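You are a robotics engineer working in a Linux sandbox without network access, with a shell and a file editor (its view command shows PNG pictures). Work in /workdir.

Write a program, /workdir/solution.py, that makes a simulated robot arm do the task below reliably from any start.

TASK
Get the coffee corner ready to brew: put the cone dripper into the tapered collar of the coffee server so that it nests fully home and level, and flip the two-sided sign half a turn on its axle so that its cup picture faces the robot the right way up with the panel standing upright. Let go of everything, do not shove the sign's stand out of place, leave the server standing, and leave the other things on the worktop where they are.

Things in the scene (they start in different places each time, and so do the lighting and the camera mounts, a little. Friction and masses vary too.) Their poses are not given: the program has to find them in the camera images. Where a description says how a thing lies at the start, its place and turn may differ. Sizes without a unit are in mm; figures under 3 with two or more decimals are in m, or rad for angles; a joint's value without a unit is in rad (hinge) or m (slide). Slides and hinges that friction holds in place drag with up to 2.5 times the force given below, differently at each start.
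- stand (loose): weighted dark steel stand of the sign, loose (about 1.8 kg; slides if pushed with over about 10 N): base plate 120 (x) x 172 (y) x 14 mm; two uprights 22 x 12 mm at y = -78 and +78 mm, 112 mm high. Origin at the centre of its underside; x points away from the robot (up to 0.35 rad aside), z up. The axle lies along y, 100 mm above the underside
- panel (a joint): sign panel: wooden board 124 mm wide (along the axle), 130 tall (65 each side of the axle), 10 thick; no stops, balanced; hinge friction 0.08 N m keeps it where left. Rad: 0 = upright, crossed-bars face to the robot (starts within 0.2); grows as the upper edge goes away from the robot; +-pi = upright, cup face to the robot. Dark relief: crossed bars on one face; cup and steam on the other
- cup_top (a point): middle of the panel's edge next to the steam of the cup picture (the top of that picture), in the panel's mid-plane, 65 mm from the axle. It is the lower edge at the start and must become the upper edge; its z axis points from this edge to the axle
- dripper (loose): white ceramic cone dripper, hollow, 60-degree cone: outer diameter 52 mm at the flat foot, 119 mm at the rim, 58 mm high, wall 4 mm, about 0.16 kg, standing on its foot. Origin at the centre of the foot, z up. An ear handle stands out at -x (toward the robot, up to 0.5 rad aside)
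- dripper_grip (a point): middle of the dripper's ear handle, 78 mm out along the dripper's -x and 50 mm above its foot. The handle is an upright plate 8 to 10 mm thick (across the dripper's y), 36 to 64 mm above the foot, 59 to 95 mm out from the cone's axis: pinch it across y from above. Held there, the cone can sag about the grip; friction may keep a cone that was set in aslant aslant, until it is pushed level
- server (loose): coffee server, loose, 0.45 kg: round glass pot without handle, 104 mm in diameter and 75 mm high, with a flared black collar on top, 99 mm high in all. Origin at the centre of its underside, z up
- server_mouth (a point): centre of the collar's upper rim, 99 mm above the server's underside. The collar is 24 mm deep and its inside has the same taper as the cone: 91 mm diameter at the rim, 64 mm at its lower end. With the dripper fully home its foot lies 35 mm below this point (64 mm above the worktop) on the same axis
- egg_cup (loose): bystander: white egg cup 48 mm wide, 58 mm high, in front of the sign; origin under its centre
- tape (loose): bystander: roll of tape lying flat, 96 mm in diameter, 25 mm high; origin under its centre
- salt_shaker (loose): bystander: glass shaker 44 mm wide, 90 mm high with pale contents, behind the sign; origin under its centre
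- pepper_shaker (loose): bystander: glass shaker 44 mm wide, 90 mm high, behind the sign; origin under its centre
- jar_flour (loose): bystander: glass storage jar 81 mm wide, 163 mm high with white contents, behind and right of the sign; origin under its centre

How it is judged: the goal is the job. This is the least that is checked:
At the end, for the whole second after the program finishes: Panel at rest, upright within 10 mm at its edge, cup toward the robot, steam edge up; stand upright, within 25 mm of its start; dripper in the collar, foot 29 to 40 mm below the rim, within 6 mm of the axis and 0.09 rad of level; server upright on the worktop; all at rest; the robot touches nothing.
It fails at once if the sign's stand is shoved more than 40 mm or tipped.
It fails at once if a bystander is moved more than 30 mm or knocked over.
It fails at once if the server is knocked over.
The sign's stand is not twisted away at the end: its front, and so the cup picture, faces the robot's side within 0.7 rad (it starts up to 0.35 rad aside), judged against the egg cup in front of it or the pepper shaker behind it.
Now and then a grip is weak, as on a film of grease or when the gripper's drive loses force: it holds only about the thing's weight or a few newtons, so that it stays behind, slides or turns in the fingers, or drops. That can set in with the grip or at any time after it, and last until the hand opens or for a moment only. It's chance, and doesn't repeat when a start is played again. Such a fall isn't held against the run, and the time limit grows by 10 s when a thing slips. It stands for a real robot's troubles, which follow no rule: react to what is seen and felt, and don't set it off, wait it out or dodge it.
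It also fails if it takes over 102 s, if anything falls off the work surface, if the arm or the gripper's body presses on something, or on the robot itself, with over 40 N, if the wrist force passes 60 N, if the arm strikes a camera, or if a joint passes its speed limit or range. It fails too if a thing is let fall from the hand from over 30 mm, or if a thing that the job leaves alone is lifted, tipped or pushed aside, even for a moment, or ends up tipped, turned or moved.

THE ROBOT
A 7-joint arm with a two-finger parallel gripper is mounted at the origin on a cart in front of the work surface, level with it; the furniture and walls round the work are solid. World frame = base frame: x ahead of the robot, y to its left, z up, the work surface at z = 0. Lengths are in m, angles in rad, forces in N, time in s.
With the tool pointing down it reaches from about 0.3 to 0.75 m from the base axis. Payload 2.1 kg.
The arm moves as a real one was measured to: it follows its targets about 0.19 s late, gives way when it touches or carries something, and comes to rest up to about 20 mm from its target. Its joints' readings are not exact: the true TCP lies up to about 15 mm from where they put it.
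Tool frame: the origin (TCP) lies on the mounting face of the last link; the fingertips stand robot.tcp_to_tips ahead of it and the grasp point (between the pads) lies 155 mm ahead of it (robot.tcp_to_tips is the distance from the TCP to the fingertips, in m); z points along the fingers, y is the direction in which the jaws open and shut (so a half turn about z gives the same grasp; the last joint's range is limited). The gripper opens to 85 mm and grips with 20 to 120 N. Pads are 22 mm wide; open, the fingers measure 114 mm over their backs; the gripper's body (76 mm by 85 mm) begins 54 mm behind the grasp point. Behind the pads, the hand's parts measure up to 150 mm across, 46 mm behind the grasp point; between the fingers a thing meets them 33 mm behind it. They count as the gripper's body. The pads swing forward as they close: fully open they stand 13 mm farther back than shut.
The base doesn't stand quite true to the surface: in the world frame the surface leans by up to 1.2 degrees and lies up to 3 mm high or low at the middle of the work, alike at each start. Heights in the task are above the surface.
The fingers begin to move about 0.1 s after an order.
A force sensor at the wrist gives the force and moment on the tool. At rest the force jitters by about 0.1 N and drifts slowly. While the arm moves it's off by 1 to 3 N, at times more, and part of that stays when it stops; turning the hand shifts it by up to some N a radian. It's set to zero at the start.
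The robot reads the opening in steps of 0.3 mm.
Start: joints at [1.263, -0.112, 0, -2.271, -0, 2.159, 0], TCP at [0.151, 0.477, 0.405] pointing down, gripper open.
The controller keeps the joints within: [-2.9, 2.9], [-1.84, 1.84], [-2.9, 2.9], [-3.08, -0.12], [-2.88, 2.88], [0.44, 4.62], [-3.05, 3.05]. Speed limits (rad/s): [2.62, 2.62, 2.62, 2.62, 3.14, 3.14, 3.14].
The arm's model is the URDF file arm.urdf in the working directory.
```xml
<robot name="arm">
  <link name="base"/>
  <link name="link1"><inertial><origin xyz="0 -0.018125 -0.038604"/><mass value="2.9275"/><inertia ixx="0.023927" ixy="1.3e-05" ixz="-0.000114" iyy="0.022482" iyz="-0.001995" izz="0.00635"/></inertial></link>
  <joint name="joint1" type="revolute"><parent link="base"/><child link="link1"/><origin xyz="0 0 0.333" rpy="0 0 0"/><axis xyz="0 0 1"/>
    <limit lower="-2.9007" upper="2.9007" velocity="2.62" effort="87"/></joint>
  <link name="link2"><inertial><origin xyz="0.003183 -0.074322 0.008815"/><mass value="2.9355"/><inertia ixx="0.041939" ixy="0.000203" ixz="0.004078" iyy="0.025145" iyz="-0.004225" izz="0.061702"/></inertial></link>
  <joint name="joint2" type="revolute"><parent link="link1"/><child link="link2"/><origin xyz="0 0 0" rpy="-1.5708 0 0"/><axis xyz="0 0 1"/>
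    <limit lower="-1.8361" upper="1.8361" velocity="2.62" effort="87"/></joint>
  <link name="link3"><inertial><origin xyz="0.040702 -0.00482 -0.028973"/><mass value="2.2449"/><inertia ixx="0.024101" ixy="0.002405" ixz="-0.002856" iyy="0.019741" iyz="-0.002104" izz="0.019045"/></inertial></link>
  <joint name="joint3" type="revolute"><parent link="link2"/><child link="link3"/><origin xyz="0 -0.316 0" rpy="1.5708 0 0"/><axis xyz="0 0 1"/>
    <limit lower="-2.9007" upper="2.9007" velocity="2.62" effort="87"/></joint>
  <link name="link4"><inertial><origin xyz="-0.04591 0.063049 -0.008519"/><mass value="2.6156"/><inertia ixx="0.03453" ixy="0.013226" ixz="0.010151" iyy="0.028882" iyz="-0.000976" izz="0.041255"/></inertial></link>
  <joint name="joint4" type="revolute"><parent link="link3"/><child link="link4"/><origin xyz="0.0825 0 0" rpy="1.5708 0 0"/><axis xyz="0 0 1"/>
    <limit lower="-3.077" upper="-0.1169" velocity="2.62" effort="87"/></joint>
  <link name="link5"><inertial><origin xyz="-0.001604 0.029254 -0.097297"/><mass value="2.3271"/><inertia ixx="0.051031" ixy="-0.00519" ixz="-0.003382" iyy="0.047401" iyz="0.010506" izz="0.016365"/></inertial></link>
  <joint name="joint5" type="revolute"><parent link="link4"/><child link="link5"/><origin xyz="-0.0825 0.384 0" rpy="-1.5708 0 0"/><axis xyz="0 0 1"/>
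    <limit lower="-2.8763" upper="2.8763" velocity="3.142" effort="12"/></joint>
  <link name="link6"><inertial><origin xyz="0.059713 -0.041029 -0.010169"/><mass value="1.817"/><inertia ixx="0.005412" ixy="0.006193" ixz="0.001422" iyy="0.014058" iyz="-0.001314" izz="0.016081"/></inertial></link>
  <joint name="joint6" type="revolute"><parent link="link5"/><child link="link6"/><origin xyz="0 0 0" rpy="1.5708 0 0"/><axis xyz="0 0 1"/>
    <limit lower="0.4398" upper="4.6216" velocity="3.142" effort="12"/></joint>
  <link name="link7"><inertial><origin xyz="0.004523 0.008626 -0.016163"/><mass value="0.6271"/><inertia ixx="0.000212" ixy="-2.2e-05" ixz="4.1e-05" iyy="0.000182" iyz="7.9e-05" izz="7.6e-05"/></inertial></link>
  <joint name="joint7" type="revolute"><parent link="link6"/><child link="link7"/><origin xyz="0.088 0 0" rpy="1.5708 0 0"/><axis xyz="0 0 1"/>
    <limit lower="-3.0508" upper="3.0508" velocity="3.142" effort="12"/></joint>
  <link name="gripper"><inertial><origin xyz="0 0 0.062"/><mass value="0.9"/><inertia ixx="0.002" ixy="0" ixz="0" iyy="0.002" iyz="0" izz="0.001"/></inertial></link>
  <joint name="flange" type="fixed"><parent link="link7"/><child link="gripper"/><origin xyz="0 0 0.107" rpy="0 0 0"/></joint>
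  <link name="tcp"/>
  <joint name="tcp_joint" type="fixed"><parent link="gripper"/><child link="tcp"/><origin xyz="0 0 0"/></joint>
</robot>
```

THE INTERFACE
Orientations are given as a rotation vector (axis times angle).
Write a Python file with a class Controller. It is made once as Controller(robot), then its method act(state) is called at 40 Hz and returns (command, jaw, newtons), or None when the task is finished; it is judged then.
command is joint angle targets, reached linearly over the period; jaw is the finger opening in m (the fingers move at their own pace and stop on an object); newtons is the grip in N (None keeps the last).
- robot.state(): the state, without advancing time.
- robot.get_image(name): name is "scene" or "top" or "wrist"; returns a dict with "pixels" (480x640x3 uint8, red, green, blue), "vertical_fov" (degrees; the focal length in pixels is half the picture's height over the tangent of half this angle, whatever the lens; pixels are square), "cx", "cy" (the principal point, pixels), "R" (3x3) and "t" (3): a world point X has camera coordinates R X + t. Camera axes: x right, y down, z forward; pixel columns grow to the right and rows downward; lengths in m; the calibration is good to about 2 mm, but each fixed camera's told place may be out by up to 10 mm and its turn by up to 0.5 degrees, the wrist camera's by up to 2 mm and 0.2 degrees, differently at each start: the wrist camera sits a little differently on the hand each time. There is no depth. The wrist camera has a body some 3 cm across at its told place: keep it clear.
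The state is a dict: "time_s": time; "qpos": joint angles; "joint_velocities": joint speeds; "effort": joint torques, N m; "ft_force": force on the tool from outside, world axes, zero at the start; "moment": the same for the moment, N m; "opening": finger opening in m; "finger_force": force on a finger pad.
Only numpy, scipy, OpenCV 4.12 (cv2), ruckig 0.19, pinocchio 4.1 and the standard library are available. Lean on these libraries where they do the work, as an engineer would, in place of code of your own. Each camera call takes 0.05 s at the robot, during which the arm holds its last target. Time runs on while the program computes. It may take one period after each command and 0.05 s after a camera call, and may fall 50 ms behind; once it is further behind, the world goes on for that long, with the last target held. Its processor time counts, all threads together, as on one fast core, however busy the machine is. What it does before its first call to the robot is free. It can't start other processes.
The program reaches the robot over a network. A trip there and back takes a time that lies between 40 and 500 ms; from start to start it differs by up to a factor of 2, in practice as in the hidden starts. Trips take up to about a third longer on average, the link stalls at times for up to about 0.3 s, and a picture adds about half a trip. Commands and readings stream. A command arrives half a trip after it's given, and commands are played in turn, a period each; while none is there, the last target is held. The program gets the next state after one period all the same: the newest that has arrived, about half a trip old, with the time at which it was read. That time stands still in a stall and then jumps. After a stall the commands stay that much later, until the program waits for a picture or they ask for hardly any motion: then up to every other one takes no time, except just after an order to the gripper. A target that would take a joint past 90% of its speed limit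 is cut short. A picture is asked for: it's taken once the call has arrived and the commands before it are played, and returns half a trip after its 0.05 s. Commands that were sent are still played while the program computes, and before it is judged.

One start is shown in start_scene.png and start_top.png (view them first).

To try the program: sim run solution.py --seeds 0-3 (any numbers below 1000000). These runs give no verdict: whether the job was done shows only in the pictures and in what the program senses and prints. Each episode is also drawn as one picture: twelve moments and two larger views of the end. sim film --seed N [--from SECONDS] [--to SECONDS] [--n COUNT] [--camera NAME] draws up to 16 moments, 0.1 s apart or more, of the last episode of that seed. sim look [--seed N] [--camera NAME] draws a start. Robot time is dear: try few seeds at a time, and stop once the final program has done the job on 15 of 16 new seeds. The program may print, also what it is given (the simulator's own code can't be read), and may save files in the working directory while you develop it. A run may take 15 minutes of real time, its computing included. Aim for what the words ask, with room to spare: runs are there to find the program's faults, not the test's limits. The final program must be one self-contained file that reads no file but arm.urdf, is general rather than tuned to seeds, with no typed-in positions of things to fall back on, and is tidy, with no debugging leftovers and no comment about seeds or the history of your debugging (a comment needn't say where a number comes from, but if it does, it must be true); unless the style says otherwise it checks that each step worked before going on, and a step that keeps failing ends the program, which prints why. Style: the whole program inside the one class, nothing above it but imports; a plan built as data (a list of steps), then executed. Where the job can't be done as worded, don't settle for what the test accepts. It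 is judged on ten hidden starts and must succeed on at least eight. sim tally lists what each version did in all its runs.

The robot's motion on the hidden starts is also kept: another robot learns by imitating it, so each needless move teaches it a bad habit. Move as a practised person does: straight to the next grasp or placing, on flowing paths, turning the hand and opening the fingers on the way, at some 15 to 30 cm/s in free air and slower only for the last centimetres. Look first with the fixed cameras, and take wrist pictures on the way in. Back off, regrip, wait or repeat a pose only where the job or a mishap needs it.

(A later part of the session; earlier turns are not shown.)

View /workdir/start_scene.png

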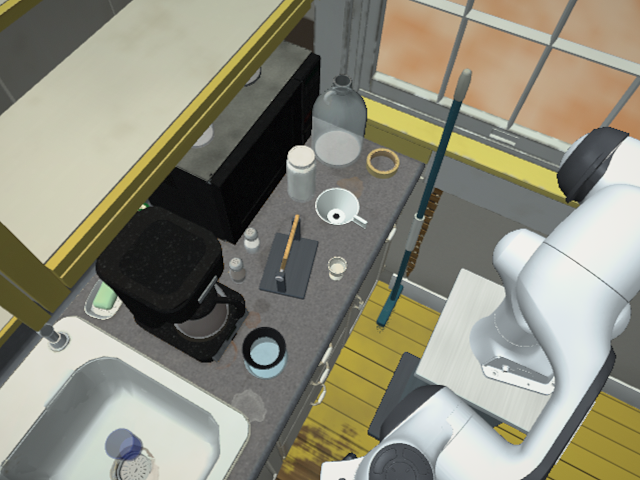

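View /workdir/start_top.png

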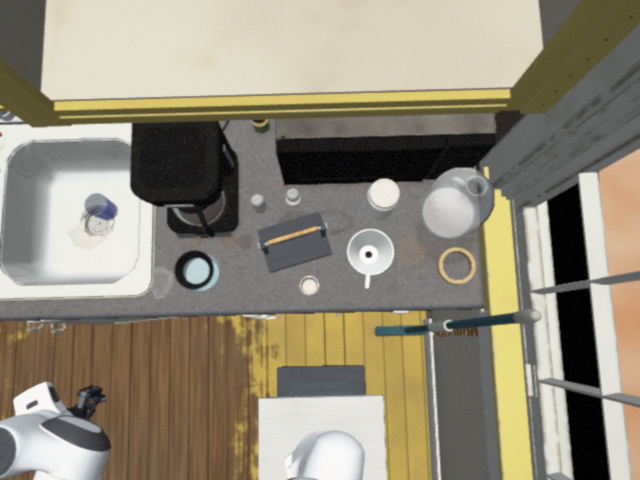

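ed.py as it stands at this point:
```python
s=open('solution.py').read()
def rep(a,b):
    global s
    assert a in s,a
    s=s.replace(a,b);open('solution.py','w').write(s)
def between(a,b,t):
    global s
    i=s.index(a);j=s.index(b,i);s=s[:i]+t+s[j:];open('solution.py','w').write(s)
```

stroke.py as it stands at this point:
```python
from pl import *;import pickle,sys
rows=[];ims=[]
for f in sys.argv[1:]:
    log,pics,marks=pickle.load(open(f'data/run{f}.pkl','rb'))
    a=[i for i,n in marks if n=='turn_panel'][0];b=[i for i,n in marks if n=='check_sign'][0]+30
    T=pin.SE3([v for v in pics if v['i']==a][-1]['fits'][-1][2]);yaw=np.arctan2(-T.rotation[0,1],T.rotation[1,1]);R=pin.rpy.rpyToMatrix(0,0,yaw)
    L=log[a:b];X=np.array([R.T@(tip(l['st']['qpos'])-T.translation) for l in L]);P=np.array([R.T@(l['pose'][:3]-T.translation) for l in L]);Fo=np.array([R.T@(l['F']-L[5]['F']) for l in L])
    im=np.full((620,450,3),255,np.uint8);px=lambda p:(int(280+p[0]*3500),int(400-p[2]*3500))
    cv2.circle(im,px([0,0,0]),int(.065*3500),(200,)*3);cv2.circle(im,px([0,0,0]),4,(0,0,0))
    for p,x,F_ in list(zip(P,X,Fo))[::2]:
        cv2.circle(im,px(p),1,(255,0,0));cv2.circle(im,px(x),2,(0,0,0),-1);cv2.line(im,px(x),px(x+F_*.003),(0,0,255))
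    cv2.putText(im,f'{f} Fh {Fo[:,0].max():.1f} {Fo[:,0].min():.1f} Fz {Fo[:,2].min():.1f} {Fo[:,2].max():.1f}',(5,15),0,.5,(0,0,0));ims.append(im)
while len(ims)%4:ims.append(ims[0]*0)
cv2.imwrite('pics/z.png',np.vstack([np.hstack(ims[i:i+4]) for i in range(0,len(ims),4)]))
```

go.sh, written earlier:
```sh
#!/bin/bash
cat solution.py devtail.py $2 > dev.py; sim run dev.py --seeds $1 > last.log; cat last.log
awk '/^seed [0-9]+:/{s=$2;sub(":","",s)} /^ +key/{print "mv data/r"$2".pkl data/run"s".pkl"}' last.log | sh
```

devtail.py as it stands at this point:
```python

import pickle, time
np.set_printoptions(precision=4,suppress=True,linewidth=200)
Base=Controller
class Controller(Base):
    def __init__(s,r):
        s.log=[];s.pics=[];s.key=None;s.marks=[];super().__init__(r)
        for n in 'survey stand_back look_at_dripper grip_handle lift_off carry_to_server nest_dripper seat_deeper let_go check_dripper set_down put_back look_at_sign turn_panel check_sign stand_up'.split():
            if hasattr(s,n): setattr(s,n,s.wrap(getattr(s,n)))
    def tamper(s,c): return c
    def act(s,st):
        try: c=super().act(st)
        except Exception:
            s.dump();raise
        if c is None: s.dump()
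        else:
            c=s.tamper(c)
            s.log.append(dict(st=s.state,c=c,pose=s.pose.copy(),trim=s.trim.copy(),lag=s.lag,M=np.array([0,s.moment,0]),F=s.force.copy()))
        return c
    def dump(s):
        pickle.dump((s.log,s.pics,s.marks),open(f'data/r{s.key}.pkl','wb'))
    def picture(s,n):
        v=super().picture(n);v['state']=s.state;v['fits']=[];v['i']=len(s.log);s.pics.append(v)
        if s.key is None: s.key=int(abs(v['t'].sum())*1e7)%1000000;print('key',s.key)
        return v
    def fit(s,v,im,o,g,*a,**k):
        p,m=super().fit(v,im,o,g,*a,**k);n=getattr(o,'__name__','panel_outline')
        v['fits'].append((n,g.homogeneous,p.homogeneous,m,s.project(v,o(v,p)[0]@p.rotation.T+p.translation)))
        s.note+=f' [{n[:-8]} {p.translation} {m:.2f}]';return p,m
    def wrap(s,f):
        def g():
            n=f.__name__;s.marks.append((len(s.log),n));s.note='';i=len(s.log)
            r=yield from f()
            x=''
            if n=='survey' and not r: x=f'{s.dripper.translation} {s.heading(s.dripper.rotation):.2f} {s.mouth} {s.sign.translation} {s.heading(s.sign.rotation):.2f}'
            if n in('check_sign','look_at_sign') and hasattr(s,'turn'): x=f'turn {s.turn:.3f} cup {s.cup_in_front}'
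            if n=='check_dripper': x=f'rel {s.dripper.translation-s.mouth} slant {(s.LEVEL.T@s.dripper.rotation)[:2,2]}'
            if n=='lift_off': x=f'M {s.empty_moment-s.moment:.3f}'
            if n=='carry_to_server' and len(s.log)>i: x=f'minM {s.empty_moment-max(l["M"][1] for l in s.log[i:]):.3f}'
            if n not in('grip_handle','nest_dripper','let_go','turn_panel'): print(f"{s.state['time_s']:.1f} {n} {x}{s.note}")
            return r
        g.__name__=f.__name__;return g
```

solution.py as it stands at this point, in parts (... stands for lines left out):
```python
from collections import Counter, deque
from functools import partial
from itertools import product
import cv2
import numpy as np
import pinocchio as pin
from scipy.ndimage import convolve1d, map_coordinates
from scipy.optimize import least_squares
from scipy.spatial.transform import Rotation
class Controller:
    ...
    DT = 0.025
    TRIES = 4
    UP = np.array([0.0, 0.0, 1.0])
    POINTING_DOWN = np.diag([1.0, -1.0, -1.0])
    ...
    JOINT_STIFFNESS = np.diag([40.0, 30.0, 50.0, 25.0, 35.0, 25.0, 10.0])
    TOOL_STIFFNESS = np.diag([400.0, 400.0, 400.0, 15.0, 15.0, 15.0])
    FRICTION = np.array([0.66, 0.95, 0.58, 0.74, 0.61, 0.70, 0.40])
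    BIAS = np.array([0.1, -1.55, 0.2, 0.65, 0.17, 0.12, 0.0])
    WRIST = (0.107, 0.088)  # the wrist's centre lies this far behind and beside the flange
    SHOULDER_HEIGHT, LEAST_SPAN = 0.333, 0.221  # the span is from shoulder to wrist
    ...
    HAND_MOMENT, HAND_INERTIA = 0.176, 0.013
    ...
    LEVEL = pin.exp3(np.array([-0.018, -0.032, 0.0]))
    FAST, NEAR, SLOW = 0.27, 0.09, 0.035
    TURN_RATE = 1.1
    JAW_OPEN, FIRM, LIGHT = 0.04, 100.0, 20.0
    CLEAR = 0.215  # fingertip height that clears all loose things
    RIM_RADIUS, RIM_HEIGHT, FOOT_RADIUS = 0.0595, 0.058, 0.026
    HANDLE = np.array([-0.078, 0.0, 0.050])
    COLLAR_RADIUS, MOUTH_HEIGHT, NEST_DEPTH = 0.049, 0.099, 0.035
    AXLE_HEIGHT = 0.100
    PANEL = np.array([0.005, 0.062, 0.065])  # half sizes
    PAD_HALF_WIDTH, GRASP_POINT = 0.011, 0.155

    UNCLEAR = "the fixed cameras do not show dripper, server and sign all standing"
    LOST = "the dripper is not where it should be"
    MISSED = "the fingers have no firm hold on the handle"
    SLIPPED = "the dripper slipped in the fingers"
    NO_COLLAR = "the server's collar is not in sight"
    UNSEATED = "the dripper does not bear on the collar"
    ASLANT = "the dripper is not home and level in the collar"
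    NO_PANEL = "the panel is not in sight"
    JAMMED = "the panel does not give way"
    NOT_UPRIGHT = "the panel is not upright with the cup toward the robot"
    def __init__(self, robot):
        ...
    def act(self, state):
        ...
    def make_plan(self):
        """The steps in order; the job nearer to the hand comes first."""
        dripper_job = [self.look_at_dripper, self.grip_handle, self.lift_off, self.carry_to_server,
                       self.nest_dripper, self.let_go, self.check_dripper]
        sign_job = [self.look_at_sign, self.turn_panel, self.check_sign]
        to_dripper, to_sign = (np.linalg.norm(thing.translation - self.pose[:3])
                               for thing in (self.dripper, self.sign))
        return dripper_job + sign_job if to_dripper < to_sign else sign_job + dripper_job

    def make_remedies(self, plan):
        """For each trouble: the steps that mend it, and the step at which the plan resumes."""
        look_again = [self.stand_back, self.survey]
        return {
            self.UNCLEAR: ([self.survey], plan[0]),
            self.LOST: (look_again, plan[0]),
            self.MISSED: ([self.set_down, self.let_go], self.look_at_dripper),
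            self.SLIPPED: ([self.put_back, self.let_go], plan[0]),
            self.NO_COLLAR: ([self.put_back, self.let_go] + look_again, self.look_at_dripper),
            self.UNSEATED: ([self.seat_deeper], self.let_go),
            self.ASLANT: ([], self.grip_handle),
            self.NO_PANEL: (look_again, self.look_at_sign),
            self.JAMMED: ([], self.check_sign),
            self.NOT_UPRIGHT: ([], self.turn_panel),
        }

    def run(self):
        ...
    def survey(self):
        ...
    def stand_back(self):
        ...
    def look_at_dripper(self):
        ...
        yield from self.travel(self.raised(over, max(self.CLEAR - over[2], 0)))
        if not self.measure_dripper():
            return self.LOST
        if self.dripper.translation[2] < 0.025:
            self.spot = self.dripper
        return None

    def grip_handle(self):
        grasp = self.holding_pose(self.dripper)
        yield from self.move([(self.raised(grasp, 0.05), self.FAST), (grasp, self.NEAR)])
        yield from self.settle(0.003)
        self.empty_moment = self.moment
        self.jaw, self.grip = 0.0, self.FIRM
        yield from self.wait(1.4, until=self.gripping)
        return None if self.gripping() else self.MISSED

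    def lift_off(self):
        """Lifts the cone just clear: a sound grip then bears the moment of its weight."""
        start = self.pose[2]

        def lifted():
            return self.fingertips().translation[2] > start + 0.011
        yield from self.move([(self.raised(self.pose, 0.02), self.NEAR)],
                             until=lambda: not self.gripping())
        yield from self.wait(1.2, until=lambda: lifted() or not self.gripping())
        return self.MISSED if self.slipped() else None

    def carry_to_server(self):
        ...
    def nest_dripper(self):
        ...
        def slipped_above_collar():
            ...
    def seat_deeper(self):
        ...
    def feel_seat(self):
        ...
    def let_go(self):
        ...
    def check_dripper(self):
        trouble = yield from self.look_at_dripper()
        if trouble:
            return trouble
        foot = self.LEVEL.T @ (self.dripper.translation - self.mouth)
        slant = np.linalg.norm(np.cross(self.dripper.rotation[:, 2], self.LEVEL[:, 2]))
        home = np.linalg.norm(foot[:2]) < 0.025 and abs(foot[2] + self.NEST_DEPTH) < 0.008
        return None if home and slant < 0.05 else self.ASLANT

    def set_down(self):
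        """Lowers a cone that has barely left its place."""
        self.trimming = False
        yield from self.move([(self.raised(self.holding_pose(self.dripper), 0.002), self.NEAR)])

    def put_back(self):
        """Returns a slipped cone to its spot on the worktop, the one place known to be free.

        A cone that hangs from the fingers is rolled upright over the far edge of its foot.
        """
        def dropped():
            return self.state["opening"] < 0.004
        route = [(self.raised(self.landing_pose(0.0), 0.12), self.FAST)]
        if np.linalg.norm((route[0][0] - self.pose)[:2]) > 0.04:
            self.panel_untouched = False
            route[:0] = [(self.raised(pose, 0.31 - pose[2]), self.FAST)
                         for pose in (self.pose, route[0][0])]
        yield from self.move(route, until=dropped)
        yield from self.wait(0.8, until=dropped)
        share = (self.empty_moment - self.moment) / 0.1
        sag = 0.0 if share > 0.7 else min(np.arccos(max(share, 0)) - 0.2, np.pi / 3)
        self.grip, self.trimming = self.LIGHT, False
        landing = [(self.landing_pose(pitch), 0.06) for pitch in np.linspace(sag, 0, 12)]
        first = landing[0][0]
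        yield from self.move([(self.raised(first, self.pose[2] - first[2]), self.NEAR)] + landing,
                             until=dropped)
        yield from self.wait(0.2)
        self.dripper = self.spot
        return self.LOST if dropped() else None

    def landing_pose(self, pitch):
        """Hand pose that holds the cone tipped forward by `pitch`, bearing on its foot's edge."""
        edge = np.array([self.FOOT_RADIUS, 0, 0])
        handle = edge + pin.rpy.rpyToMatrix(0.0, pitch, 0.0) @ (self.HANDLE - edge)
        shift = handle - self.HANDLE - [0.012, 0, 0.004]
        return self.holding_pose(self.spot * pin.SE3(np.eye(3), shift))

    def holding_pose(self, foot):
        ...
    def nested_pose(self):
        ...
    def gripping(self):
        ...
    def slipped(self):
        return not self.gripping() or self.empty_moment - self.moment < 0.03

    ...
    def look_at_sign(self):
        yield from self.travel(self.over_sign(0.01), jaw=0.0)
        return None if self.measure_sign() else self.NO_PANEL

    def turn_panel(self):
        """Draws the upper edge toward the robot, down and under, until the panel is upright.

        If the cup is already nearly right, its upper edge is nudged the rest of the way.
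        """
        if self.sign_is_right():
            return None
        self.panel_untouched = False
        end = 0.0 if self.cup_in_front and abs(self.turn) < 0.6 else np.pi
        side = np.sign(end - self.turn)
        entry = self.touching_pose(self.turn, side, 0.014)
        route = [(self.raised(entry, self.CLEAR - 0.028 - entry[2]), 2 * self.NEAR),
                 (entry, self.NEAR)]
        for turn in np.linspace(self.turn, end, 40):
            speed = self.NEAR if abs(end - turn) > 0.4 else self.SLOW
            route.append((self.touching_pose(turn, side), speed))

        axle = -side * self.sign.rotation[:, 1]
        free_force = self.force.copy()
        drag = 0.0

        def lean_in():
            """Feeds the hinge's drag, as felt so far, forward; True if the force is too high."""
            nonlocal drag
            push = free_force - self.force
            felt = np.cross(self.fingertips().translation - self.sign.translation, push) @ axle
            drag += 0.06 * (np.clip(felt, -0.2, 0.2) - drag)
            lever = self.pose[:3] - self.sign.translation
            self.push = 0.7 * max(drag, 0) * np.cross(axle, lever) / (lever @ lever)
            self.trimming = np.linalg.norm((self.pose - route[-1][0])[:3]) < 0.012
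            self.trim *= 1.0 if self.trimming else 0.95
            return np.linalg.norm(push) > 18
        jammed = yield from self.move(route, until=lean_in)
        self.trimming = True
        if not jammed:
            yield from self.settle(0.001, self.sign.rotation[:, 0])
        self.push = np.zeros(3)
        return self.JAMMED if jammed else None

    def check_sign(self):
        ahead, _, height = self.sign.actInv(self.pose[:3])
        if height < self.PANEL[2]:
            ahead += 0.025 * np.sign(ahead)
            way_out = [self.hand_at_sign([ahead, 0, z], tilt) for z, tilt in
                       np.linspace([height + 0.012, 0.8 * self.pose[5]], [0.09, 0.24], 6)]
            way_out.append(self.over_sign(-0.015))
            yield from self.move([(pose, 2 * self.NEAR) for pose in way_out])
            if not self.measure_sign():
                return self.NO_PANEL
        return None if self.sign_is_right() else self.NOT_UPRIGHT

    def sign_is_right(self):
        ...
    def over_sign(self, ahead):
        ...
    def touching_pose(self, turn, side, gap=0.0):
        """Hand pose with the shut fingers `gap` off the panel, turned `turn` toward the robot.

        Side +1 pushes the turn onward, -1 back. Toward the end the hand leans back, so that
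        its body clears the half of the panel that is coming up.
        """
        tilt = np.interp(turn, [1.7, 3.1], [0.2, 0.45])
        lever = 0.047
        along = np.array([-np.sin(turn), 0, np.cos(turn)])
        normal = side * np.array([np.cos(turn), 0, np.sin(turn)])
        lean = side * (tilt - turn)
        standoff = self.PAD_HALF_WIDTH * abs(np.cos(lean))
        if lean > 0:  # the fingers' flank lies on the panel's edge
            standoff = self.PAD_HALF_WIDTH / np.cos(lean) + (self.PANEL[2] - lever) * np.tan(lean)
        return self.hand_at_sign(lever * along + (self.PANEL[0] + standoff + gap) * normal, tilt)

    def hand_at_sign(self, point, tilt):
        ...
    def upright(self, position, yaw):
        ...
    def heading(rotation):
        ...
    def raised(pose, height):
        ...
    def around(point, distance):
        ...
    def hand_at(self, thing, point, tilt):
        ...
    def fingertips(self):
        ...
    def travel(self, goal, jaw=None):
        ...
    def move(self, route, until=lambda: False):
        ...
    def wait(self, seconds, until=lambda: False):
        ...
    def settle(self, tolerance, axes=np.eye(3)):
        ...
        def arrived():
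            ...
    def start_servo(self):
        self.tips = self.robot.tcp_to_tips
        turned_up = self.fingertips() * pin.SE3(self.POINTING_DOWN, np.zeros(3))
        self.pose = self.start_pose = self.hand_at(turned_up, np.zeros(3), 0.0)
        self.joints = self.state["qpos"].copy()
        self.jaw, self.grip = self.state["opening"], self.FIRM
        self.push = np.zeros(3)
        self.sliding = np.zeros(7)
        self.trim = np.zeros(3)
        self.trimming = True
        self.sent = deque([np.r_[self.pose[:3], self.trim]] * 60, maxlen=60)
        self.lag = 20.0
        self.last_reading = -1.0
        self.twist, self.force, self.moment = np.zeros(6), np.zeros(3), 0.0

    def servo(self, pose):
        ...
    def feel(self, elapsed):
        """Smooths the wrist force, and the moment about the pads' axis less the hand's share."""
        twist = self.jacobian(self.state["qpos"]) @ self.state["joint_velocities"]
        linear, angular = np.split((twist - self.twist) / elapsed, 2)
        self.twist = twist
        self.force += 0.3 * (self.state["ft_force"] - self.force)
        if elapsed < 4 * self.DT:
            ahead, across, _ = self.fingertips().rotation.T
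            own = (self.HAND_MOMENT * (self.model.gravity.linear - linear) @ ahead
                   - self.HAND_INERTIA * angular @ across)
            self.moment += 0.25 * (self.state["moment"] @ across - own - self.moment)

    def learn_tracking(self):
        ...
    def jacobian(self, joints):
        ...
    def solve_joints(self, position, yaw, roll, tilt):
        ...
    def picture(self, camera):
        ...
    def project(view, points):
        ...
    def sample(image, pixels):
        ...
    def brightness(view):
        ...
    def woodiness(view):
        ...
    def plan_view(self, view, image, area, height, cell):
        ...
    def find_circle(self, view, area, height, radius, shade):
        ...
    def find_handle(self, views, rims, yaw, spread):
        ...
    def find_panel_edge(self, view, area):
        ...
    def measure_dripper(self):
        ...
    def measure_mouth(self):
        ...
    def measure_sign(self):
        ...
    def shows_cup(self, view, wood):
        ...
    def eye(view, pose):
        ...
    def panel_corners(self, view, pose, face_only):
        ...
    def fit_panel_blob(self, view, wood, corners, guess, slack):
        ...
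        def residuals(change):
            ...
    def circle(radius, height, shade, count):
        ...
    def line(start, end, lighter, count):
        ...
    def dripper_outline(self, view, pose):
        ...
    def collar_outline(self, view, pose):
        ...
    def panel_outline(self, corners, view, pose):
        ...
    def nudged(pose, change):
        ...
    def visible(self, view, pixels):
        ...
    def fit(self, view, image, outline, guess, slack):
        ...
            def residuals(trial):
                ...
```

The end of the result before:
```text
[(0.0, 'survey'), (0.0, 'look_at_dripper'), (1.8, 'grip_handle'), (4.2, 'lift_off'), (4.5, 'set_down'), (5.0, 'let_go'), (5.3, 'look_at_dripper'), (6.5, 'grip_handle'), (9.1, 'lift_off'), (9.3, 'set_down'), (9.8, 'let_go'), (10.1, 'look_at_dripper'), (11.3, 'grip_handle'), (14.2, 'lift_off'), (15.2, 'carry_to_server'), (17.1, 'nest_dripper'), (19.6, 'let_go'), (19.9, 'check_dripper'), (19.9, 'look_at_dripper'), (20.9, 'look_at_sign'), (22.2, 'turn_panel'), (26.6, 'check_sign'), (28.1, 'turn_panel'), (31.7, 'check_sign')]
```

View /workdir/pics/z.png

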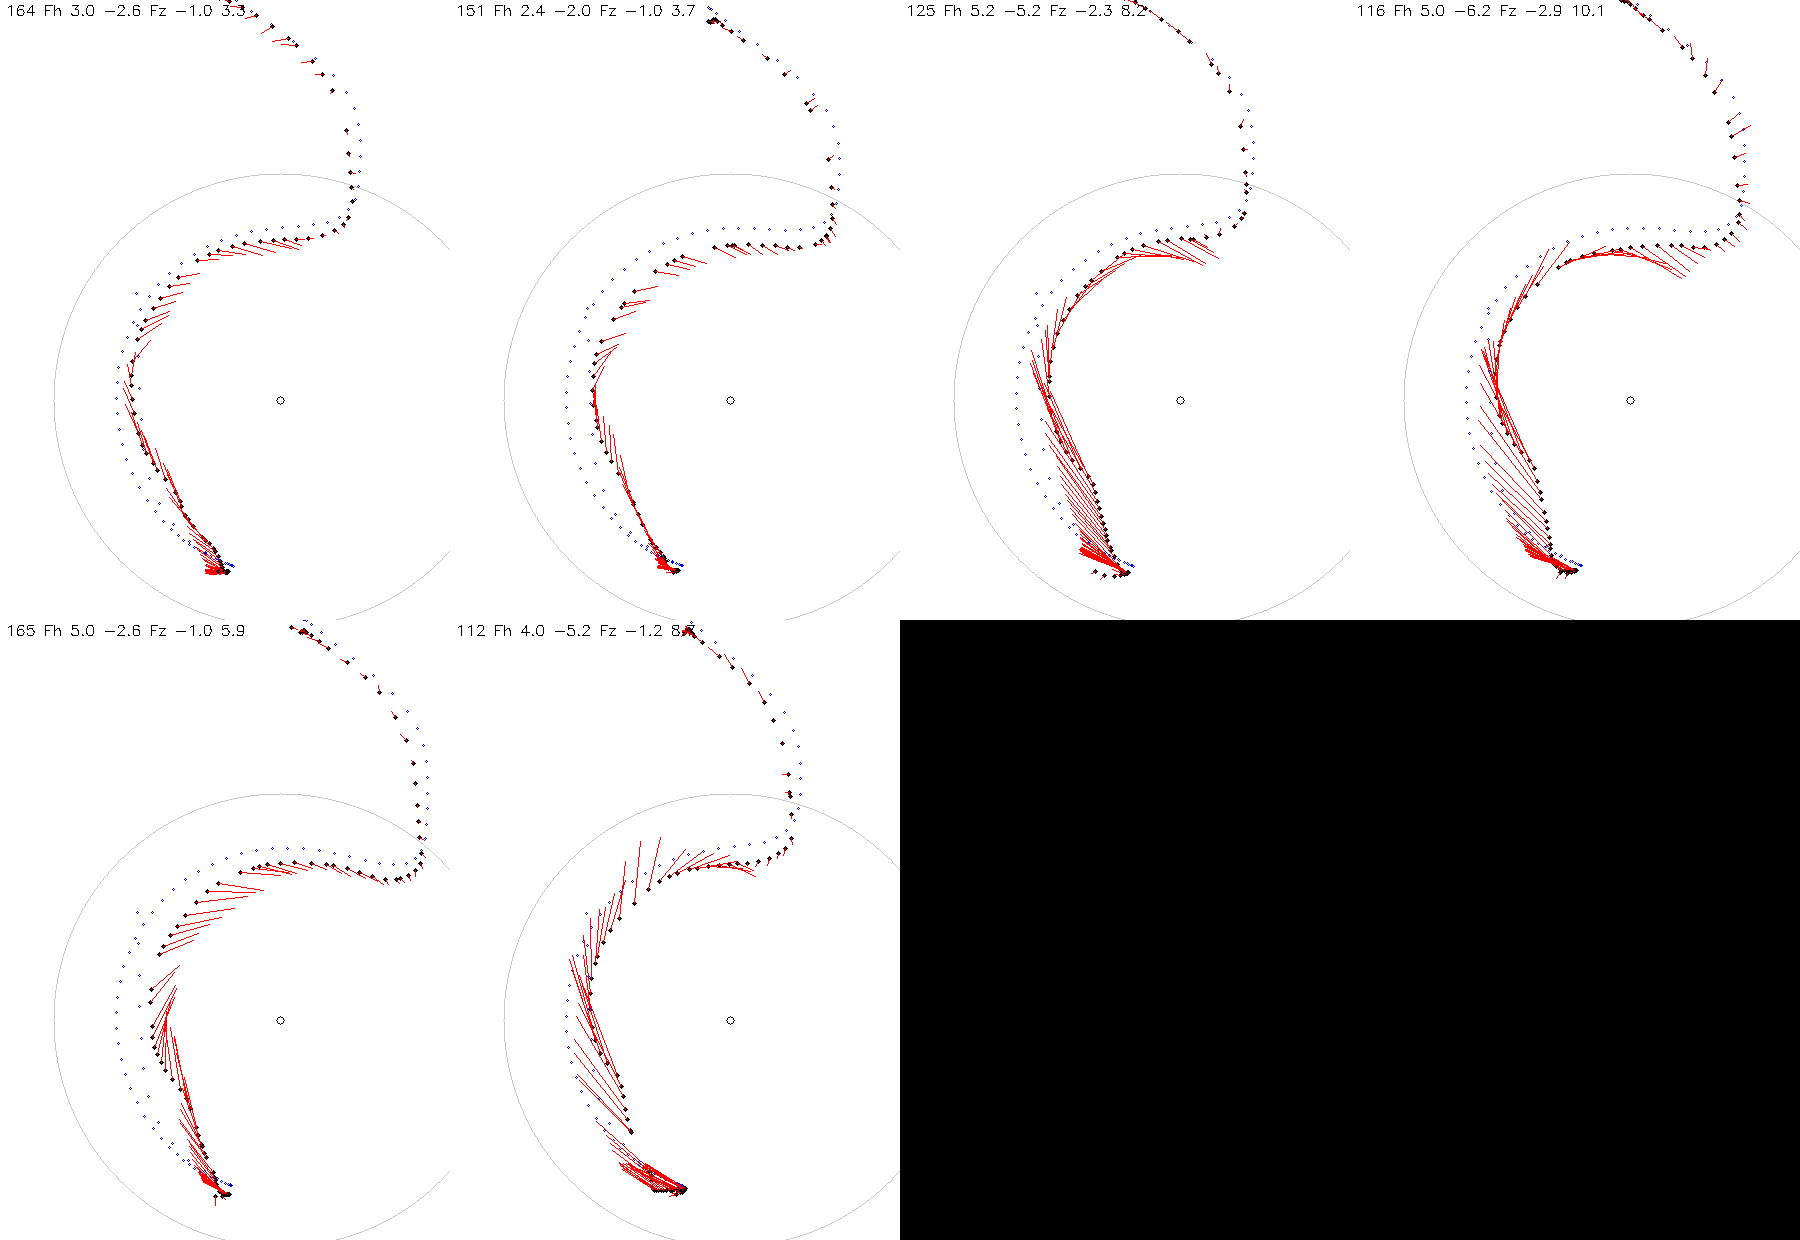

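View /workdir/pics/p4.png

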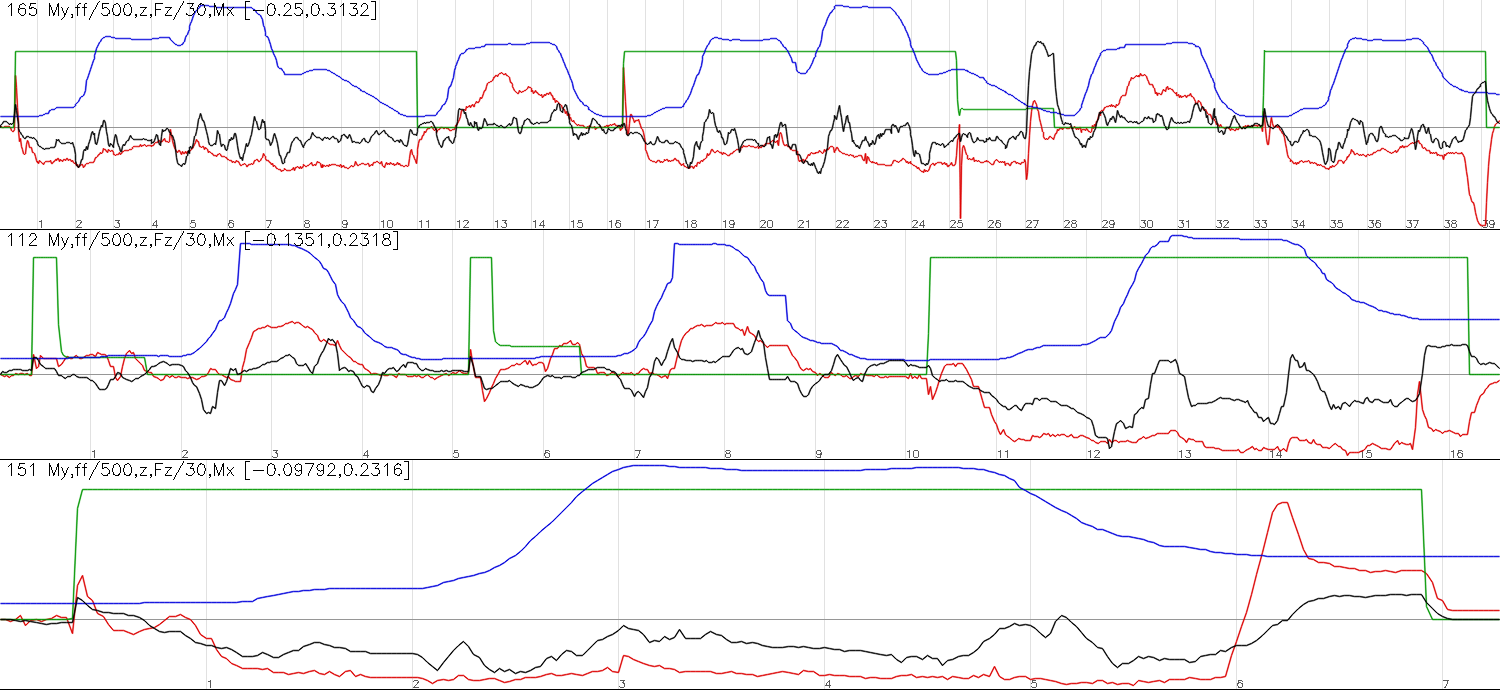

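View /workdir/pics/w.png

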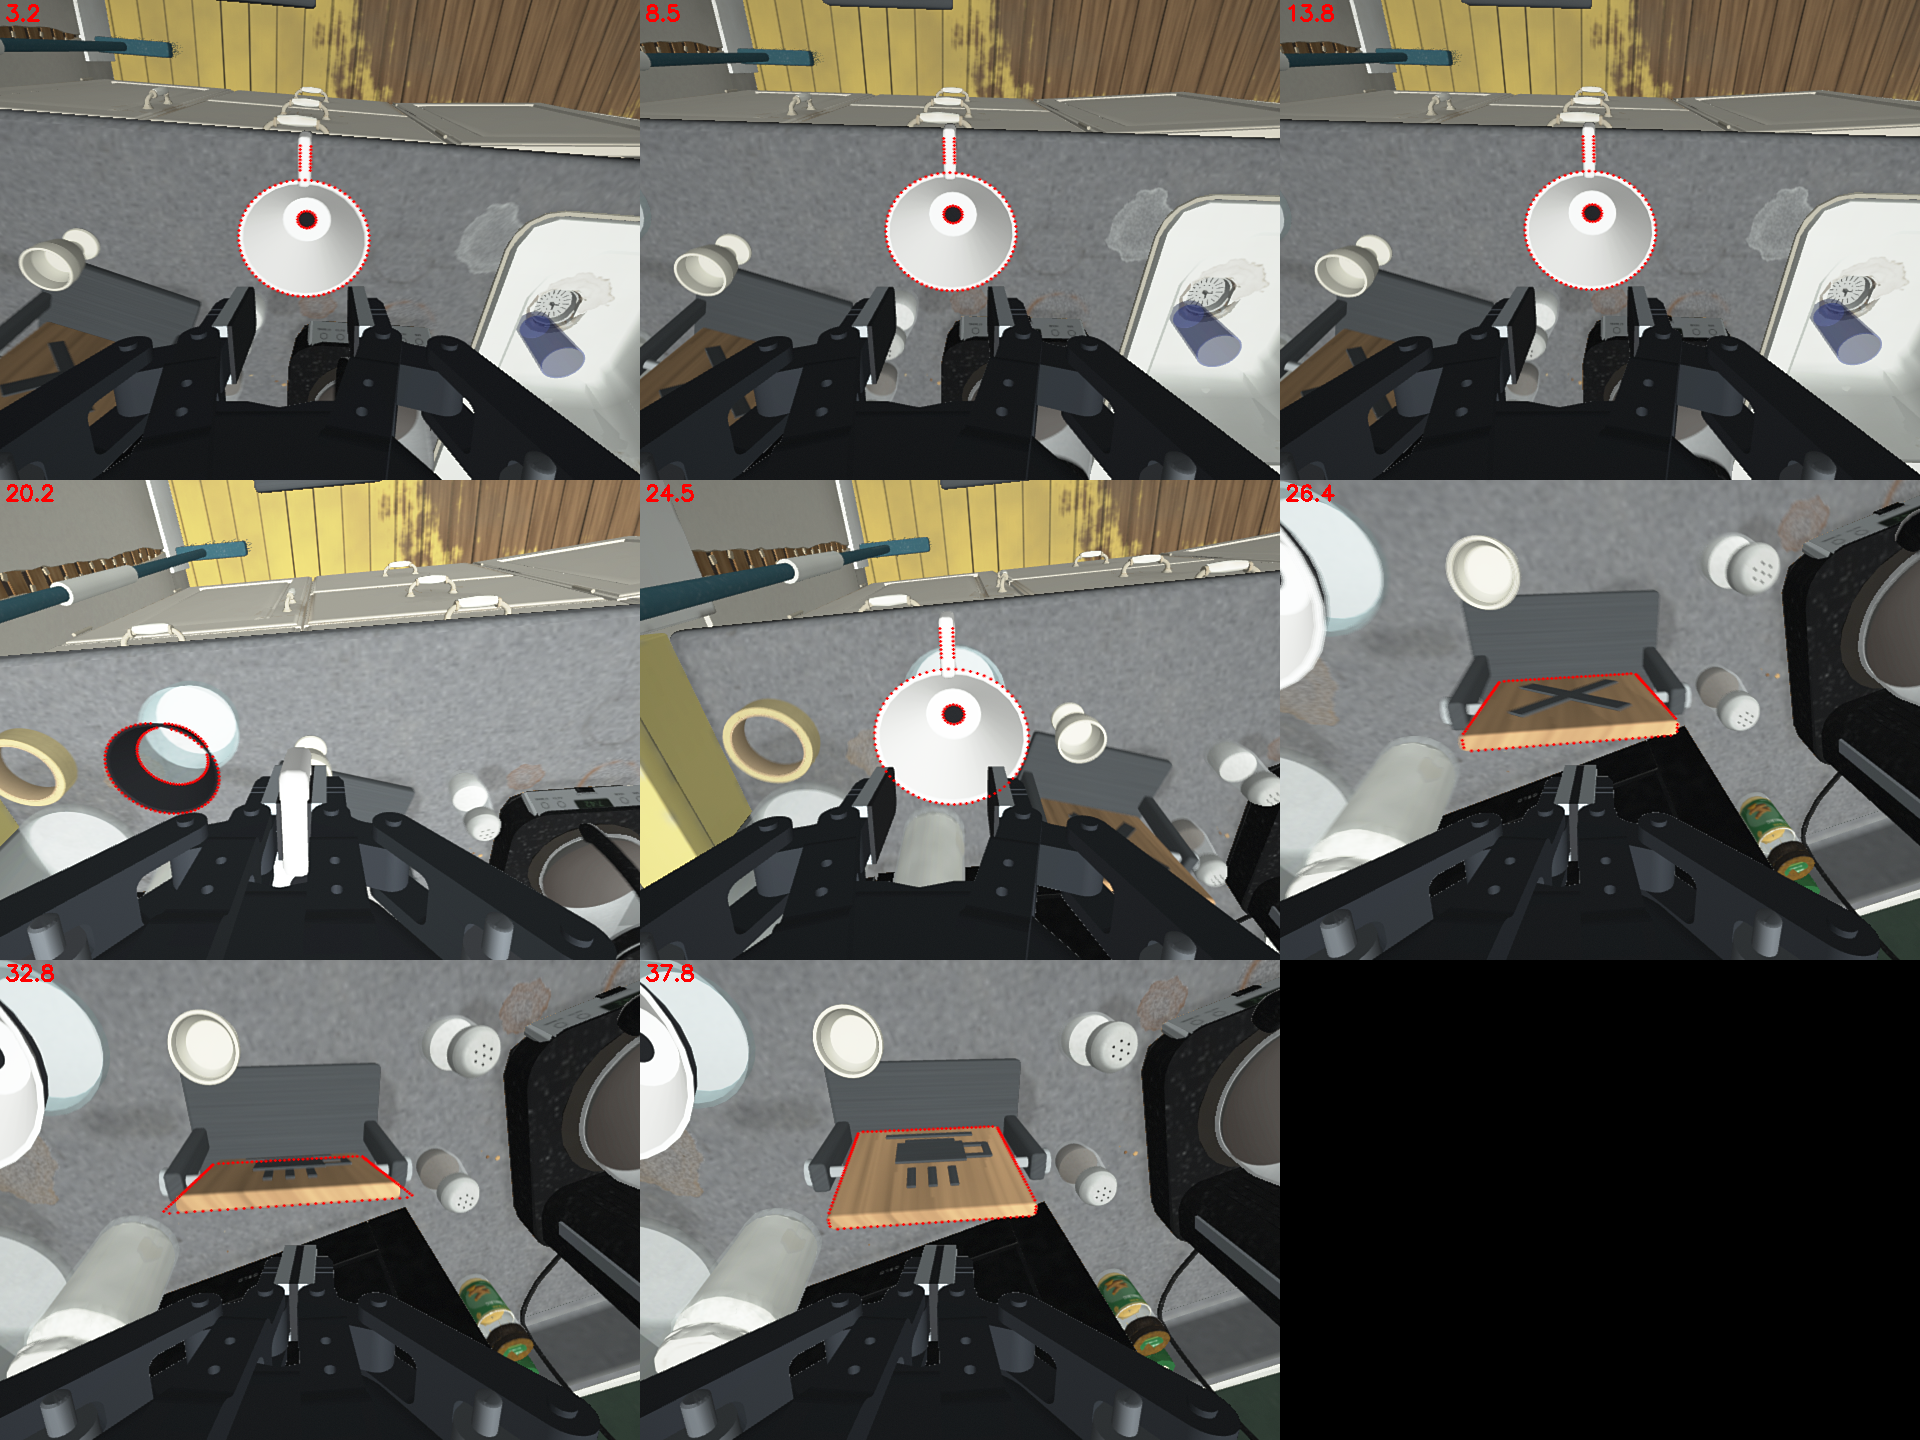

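```bash
cd /workdir; python3 - <<'E'
from ed import *
rep("        lever = 0.047\n","        lever = np.interp(turn, [-0.6, 1.3, 1.7, 2.6], [0.064, 0.047, 0.049, 0.057])\n        if side < 0:\n            lever = 0.052\n")
rep('''its body clears the half of the panel that is coming up.
''','''its body clears the half of the panel that is coming up. The fingertips roll on the
        panel at first and slide outward only once that presses the stand down.
''')
rep("[1.7, 3.1], [0.2, 0.45]","[1.7, 3.1], [0.25, 0.45]")
rep("speed = self.NEAR if abs(end - turn) > 0.4","speed = 0.08 if abs(end - turn) > 0.35")
rep("self.trimming = np.linalg.norm((self.pose - route[-1][0])[:3]) < 0.012\n            self.trim *= 1.0 if self.trimming else 0.95\n",
    "self.trimming = (self.pose[2] > entry[2] + 0.002\n                             or np.linalg.norm((self.pose - route[-1][0])[:3]) < 0.012)\n")
rep("self.over_sign(0.01)","self.over_sign(-0.02)");rep("self.over_sign(-0.015)","self.over_sign(-0.025)")
rep('''        return not self.gripping() or self.empty_moment - self.moment < 0.03''','''        """A weak grip shows in the pad force, or as a sudden change in the cone's moment."""
        return not self.gripping() or abs(self.moment - self.usual_moment) > 0.07''')
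rep('''        return self.MISSED if self.slipped() else None''','''        self.usual_moment = self.moment
        if not self.gripping() and not lifted():
            return self.WEAK
        return None if self.gripping() and self.empty_moment - self.moment > 0.045 else self.MISSED''')
rep("        return None if self.gripping() else self.MISSED","        if self.gripping():\n            return None\n        return self.WEAK if 0.004 < self.state[\"opening\"] < 0.014 else self.MISSED")
rep('''    MISSED = "the fingers have no firm hold on the handle"''','''    WEAK = "the grip on the handle is weak"
    MISSED = "the dripper did not come up with the hand"''')
rep("            self.MISSED: (","            self.WEAK: ([self.set_down, self.let_go], self.grip_handle),\n            self.MISSED: (")
rep("    def grip_handle(self):","    def reach_handle(self):")
rep("        yield from self.settle(0.003)\n        self.empty_moment = self.moment\n",'''        yield from self.settle(0.003)
        self.empty_moment = self.moment

    def grip_handle(self):
        yield from self.wait(1.0, until=lambda: self.state["opening"] > 0.014)
''')
rep('''self.look_at_dripper, self.grip_handle, self.lift_off, self.carry_to_server,
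                       self.nest''','''self.look_at_dripper, self.reach_handle, self.grip_handle, self.lift_off,
                       self.carry_to_server, self.nest''')
rep("self.ASLANT: ([], self.grip_handle)","self.ASLANT: ([], self.reach_handle)")
rep('''- own - self.moment)
''','''- own - self.moment)
            self.usual_moment += 0.03 * (self.moment - self.usual_moment)
''')
rep("self.twist, self.force, self.moment = np.zeros(6), np.zeros(3), 0.0","self.twist, self.force = np.zeros(6), np.zeros(3)\n        self.moment = self.usual_moment = 0.0")
rep("TRIES = 4","TRIES = 5")
rep("[0.012, 0, 0.004]","[0.018 * sag, 0, 0.004]");rep("def landing_pose(self, pitch)","def landing_pose(self, pitch, sag)");rep("landing_pose(pitch)","landing_pose(pitch, sag)");rep("self.landing_pose(0.0)","self.holding_pose(self.spot)")
rep("self.raised(self.holding_pose(self.dripper), 0.002)","self.holding_pose(self.dripper)")
rep("abs(foot[2] + self.NEST_DEPTH) < 0.008","abs(foot[2] + self.NEST_DEPTH) < 0.012")
E
sed -i "s/grip_handle lift_off/reach_handle grip_handle lift_off/; s/not in('grip_handle'/not in('reach_handle','grip_handle'/" devtail.py
sed -i "s/; cat last.log/; grep -v -e drawn -e printed -e key last.log | sed 's,(forces.*limit),,'/" go.sh
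python3 -c "
import pickle
log,_,m=pickle.load(open('data/run165.pkl','rb'));p=None
for l in log:
    k=(l['c'][1],l['c'][2],round(l['st']['finger_force']/5)*5)
    if k!=p: print(round(l['st']['time_s'],2),k,l['st']['opening'],end=' | ')
    p=k"; echo
./go.sh 116,112,3,165; python3 stroke.py 116 112 3 165
```

View /workdir/pics/z.png

```text
0.7 (0.085484, 100.0, 0) 0.085484 | 0.88 (0.0, 100.0, 0) 0.085484 | 11.16 (0.04, 100.0, 0) 0.0 | 14.5 (0.0, 100.0, 0) 0.040033 | 15.07 (0.0, 100.0, 15) 0.010535 | 15.1 (0.0, 100.0, 100) 0.008729 | 15.12 (0.0, 100.0, 95) 0.008729 | 23.02 (0.0, 20.0, 95) 0.008729 | 25.73 (0.04, 20.0, 95) 0.008729 | 26.1 (0.04, 20.0, 0) 0.011137 | 26.83 (0.0, 20.0, 0) 0.040033 | 28.32 (0.04, 20.0, 0) 0.0 | 31.79 (0.0, 100.0, 0) 0.040033 | 32.39 (0.0, 100.0, 80) 0.00903 | 32.42 (0.0, 100.0, 95) 0.008729 | 41.14 (0.0, 20.0, 95) 0.008729 | 41.6 (0.0, 20.0, 85) 0.00903 | 41.62 (0.0, 20.0, 35) 0.009632 | 41.64 (0.0, 20.0, 20) 0.009632 | 41.67 (0.0, 20.0, 15) 0.009932999999999999 | 41.69 (0.0, 20.0, 25) 0.009632 | 43.83 (0.04, 20.0, 25) 0.009632 | 44.17 (0.04, 20.0, 0) 0.011137 | 44.97 (0.0, 20.0, 0) 0.040033 | 46.47 (0.04, 20.0, 0) 0.0 | 49.98 (0.0, 100.0, 0) 0.040033 | 50.55 (0.0, 100.0, 40) 0.009632 | 50.58 (0.0, 100.0, 100) 0.008729 | 50.6 (0.0, 100.0, 95) 0.008729 | 56.51 (0.04, 100.0, 95) 0.008729 | 56.84 (0.04, 100.0, 0) 0.011137 | 
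seed 116: ran (24.85 s, 0.29 s of it while the program computed)
  peaks : {'wrist_N': 7.73, 'joint_speed': 0.34}
    0.7 survey [0.455 0.206 0.   ] -0.50 [ 0.449 -0.339  0.099] [0.5365 0.0385 0.1   ] 0.30
    3.3 look_at_dripper  [dripper [ 0.4712  0.199  -0.003 ] 0.91]
    6.7 lift_off M 0.118
    9.7 carry_to_server minM 0.098 [collar [ 0.4601 -0.359   0.1005] 0.90]
    13.7 look_at_dripper  [dripper [ 0.4594 -0.3626  0.0668] 0.91]
    13.7 check_dripper rel [-0.0007 -0.0036 -0.0337] slant [-0.0065  0.0068] [dripper [ 0.4594 -0.3626  0.0668] 0.91]
    16.0 look_at_sign turn -0.001 cup False [panel [0.5536 0.0262 0.0884] 0.82] [panel [0.5523 0.0259 0.0978] 1.00]
    23.4 check_sign turn -0.020 cup True [panel [0.5522 0.0247 0.0903] 0.81] [panel [0.5513 0.0244 0.0993] 1.00]
    Done: the dripper is nested and the sign shows the cup
seed 112: ran (23.23 s, 0.22 s of it while the program computed)
  peaks : {'wrist_N': 5.86, 'joint_speed': 0.38}
    0.8 survey [0.449 0.219 0.   ] 0.06 [ 0.448 -0.146  0.099] [0.5815 0.0025 0.1   ] -0.35
    3.2 look_at_dripper  [dripper [ 0.4551  0.2134 -0.002 ] 0.93]
    6.7 lift_off M 0.110
    9.1 carry_to_server minM 0.076 [collar [ 0.4498 -0.1553  0.1025] 0.98]
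    13.3 look_at_dripper  [dripper [ 0.4497 -0.1576  0.0659] 0.85]
    13.3 check_dripper rel [-0.0001 -0.0023 -0.0367] slant [-0.0146  0.0045] [dripper [ 0.4497 -0.1576  0.0659] 0.85]
    15.2 look_at_sign turn 0.170 cup False [panel [ 0.5978 -0.0085  0.1007] 0.98]
    21.7 check_sign turn 0.068 cup True [panel [ 0.5963 -0.0097  0.1018] 0.98]
    Done: the dripper is nested and the sign shows the cup
seed 3: ran (23.42 s, 0.22 s of it while the program computed)
  peaks : {'wrist_N': 7.38, 'joint_speed': 0.36}
    0.6 survey [0.447 0.257 0.   ] 0.08 [ 0.473 -0.193  0.099] [ 0.5365 -0.011   0.1   ] 0.05
    2.9 look_at_dripper  [dripper [ 0.4588  0.2597 -0.0028] 0.96]
    6.2 lift_off M 0.086
    8.8 carry_to_server minM 0.072 [collar [ 0.4776 -0.195   0.1059] 0.99]
    13.1 look_at_dripper  [dripper [ 0.4765 -0.1992  0.0663] 0.97]
    13.1 check_dripper rel [-0.0011 -0.0041 -0.0396] slant [-0.0006  0.0039] [dripper [ 0.4765 -0.1992  0.0663] 0.97]
    14.8 look_at_sign turn 0.164 cup False [panel [ 0.5538 -0.0135  0.101 ] 0.99]
    22.0 check_sign turn 0.003 cup True [panel [ 0.5533 -0.0136  0.1013] 1.00]
    Done: the dripper is nested and the sign shows the cup
seed 165: ran (23.84 s, 0.16 s of it while the program computed)
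  peaks : {'wrist_N': 5.14, 'joint_speed': 0.53}
    0.7 survey [ 0.471 -0.111  0.   ] 0.78 [0.429 0.296 0.099] [ 0.583  -0.0275  0.1   ] 0.30
    4.2 look_at_sign turn -0.138 cup False [panel [ 0.5862 -0.0354  0.101 ] 1.00]
    10.7 check_sign turn -0.016 cup True [panel [ 0.5861 -0.0357  0.1004] 1.00]
    12.3 look_at_dripper  [dripper [ 0.4767 -0.1191 -0.0024] 0.91]
    15.6 lift_off M 0.100
    18.3 carry_to_server minM 0.051 [collar [0.437  0.2997 0.0957] 1.00]
    22.4 look_at_dripper  [dripper [0.4444 0.3011 0.0595] 0.96]
    22.4 check_dripper rel [ 0.0074  0.0014 -0.0362] slant [-0.0054 -0.0045] [dripper [0.4444 0.3011 0.0595] 0.96]
    Done: the dripper is nested and the sign shows the cup
4 run
```

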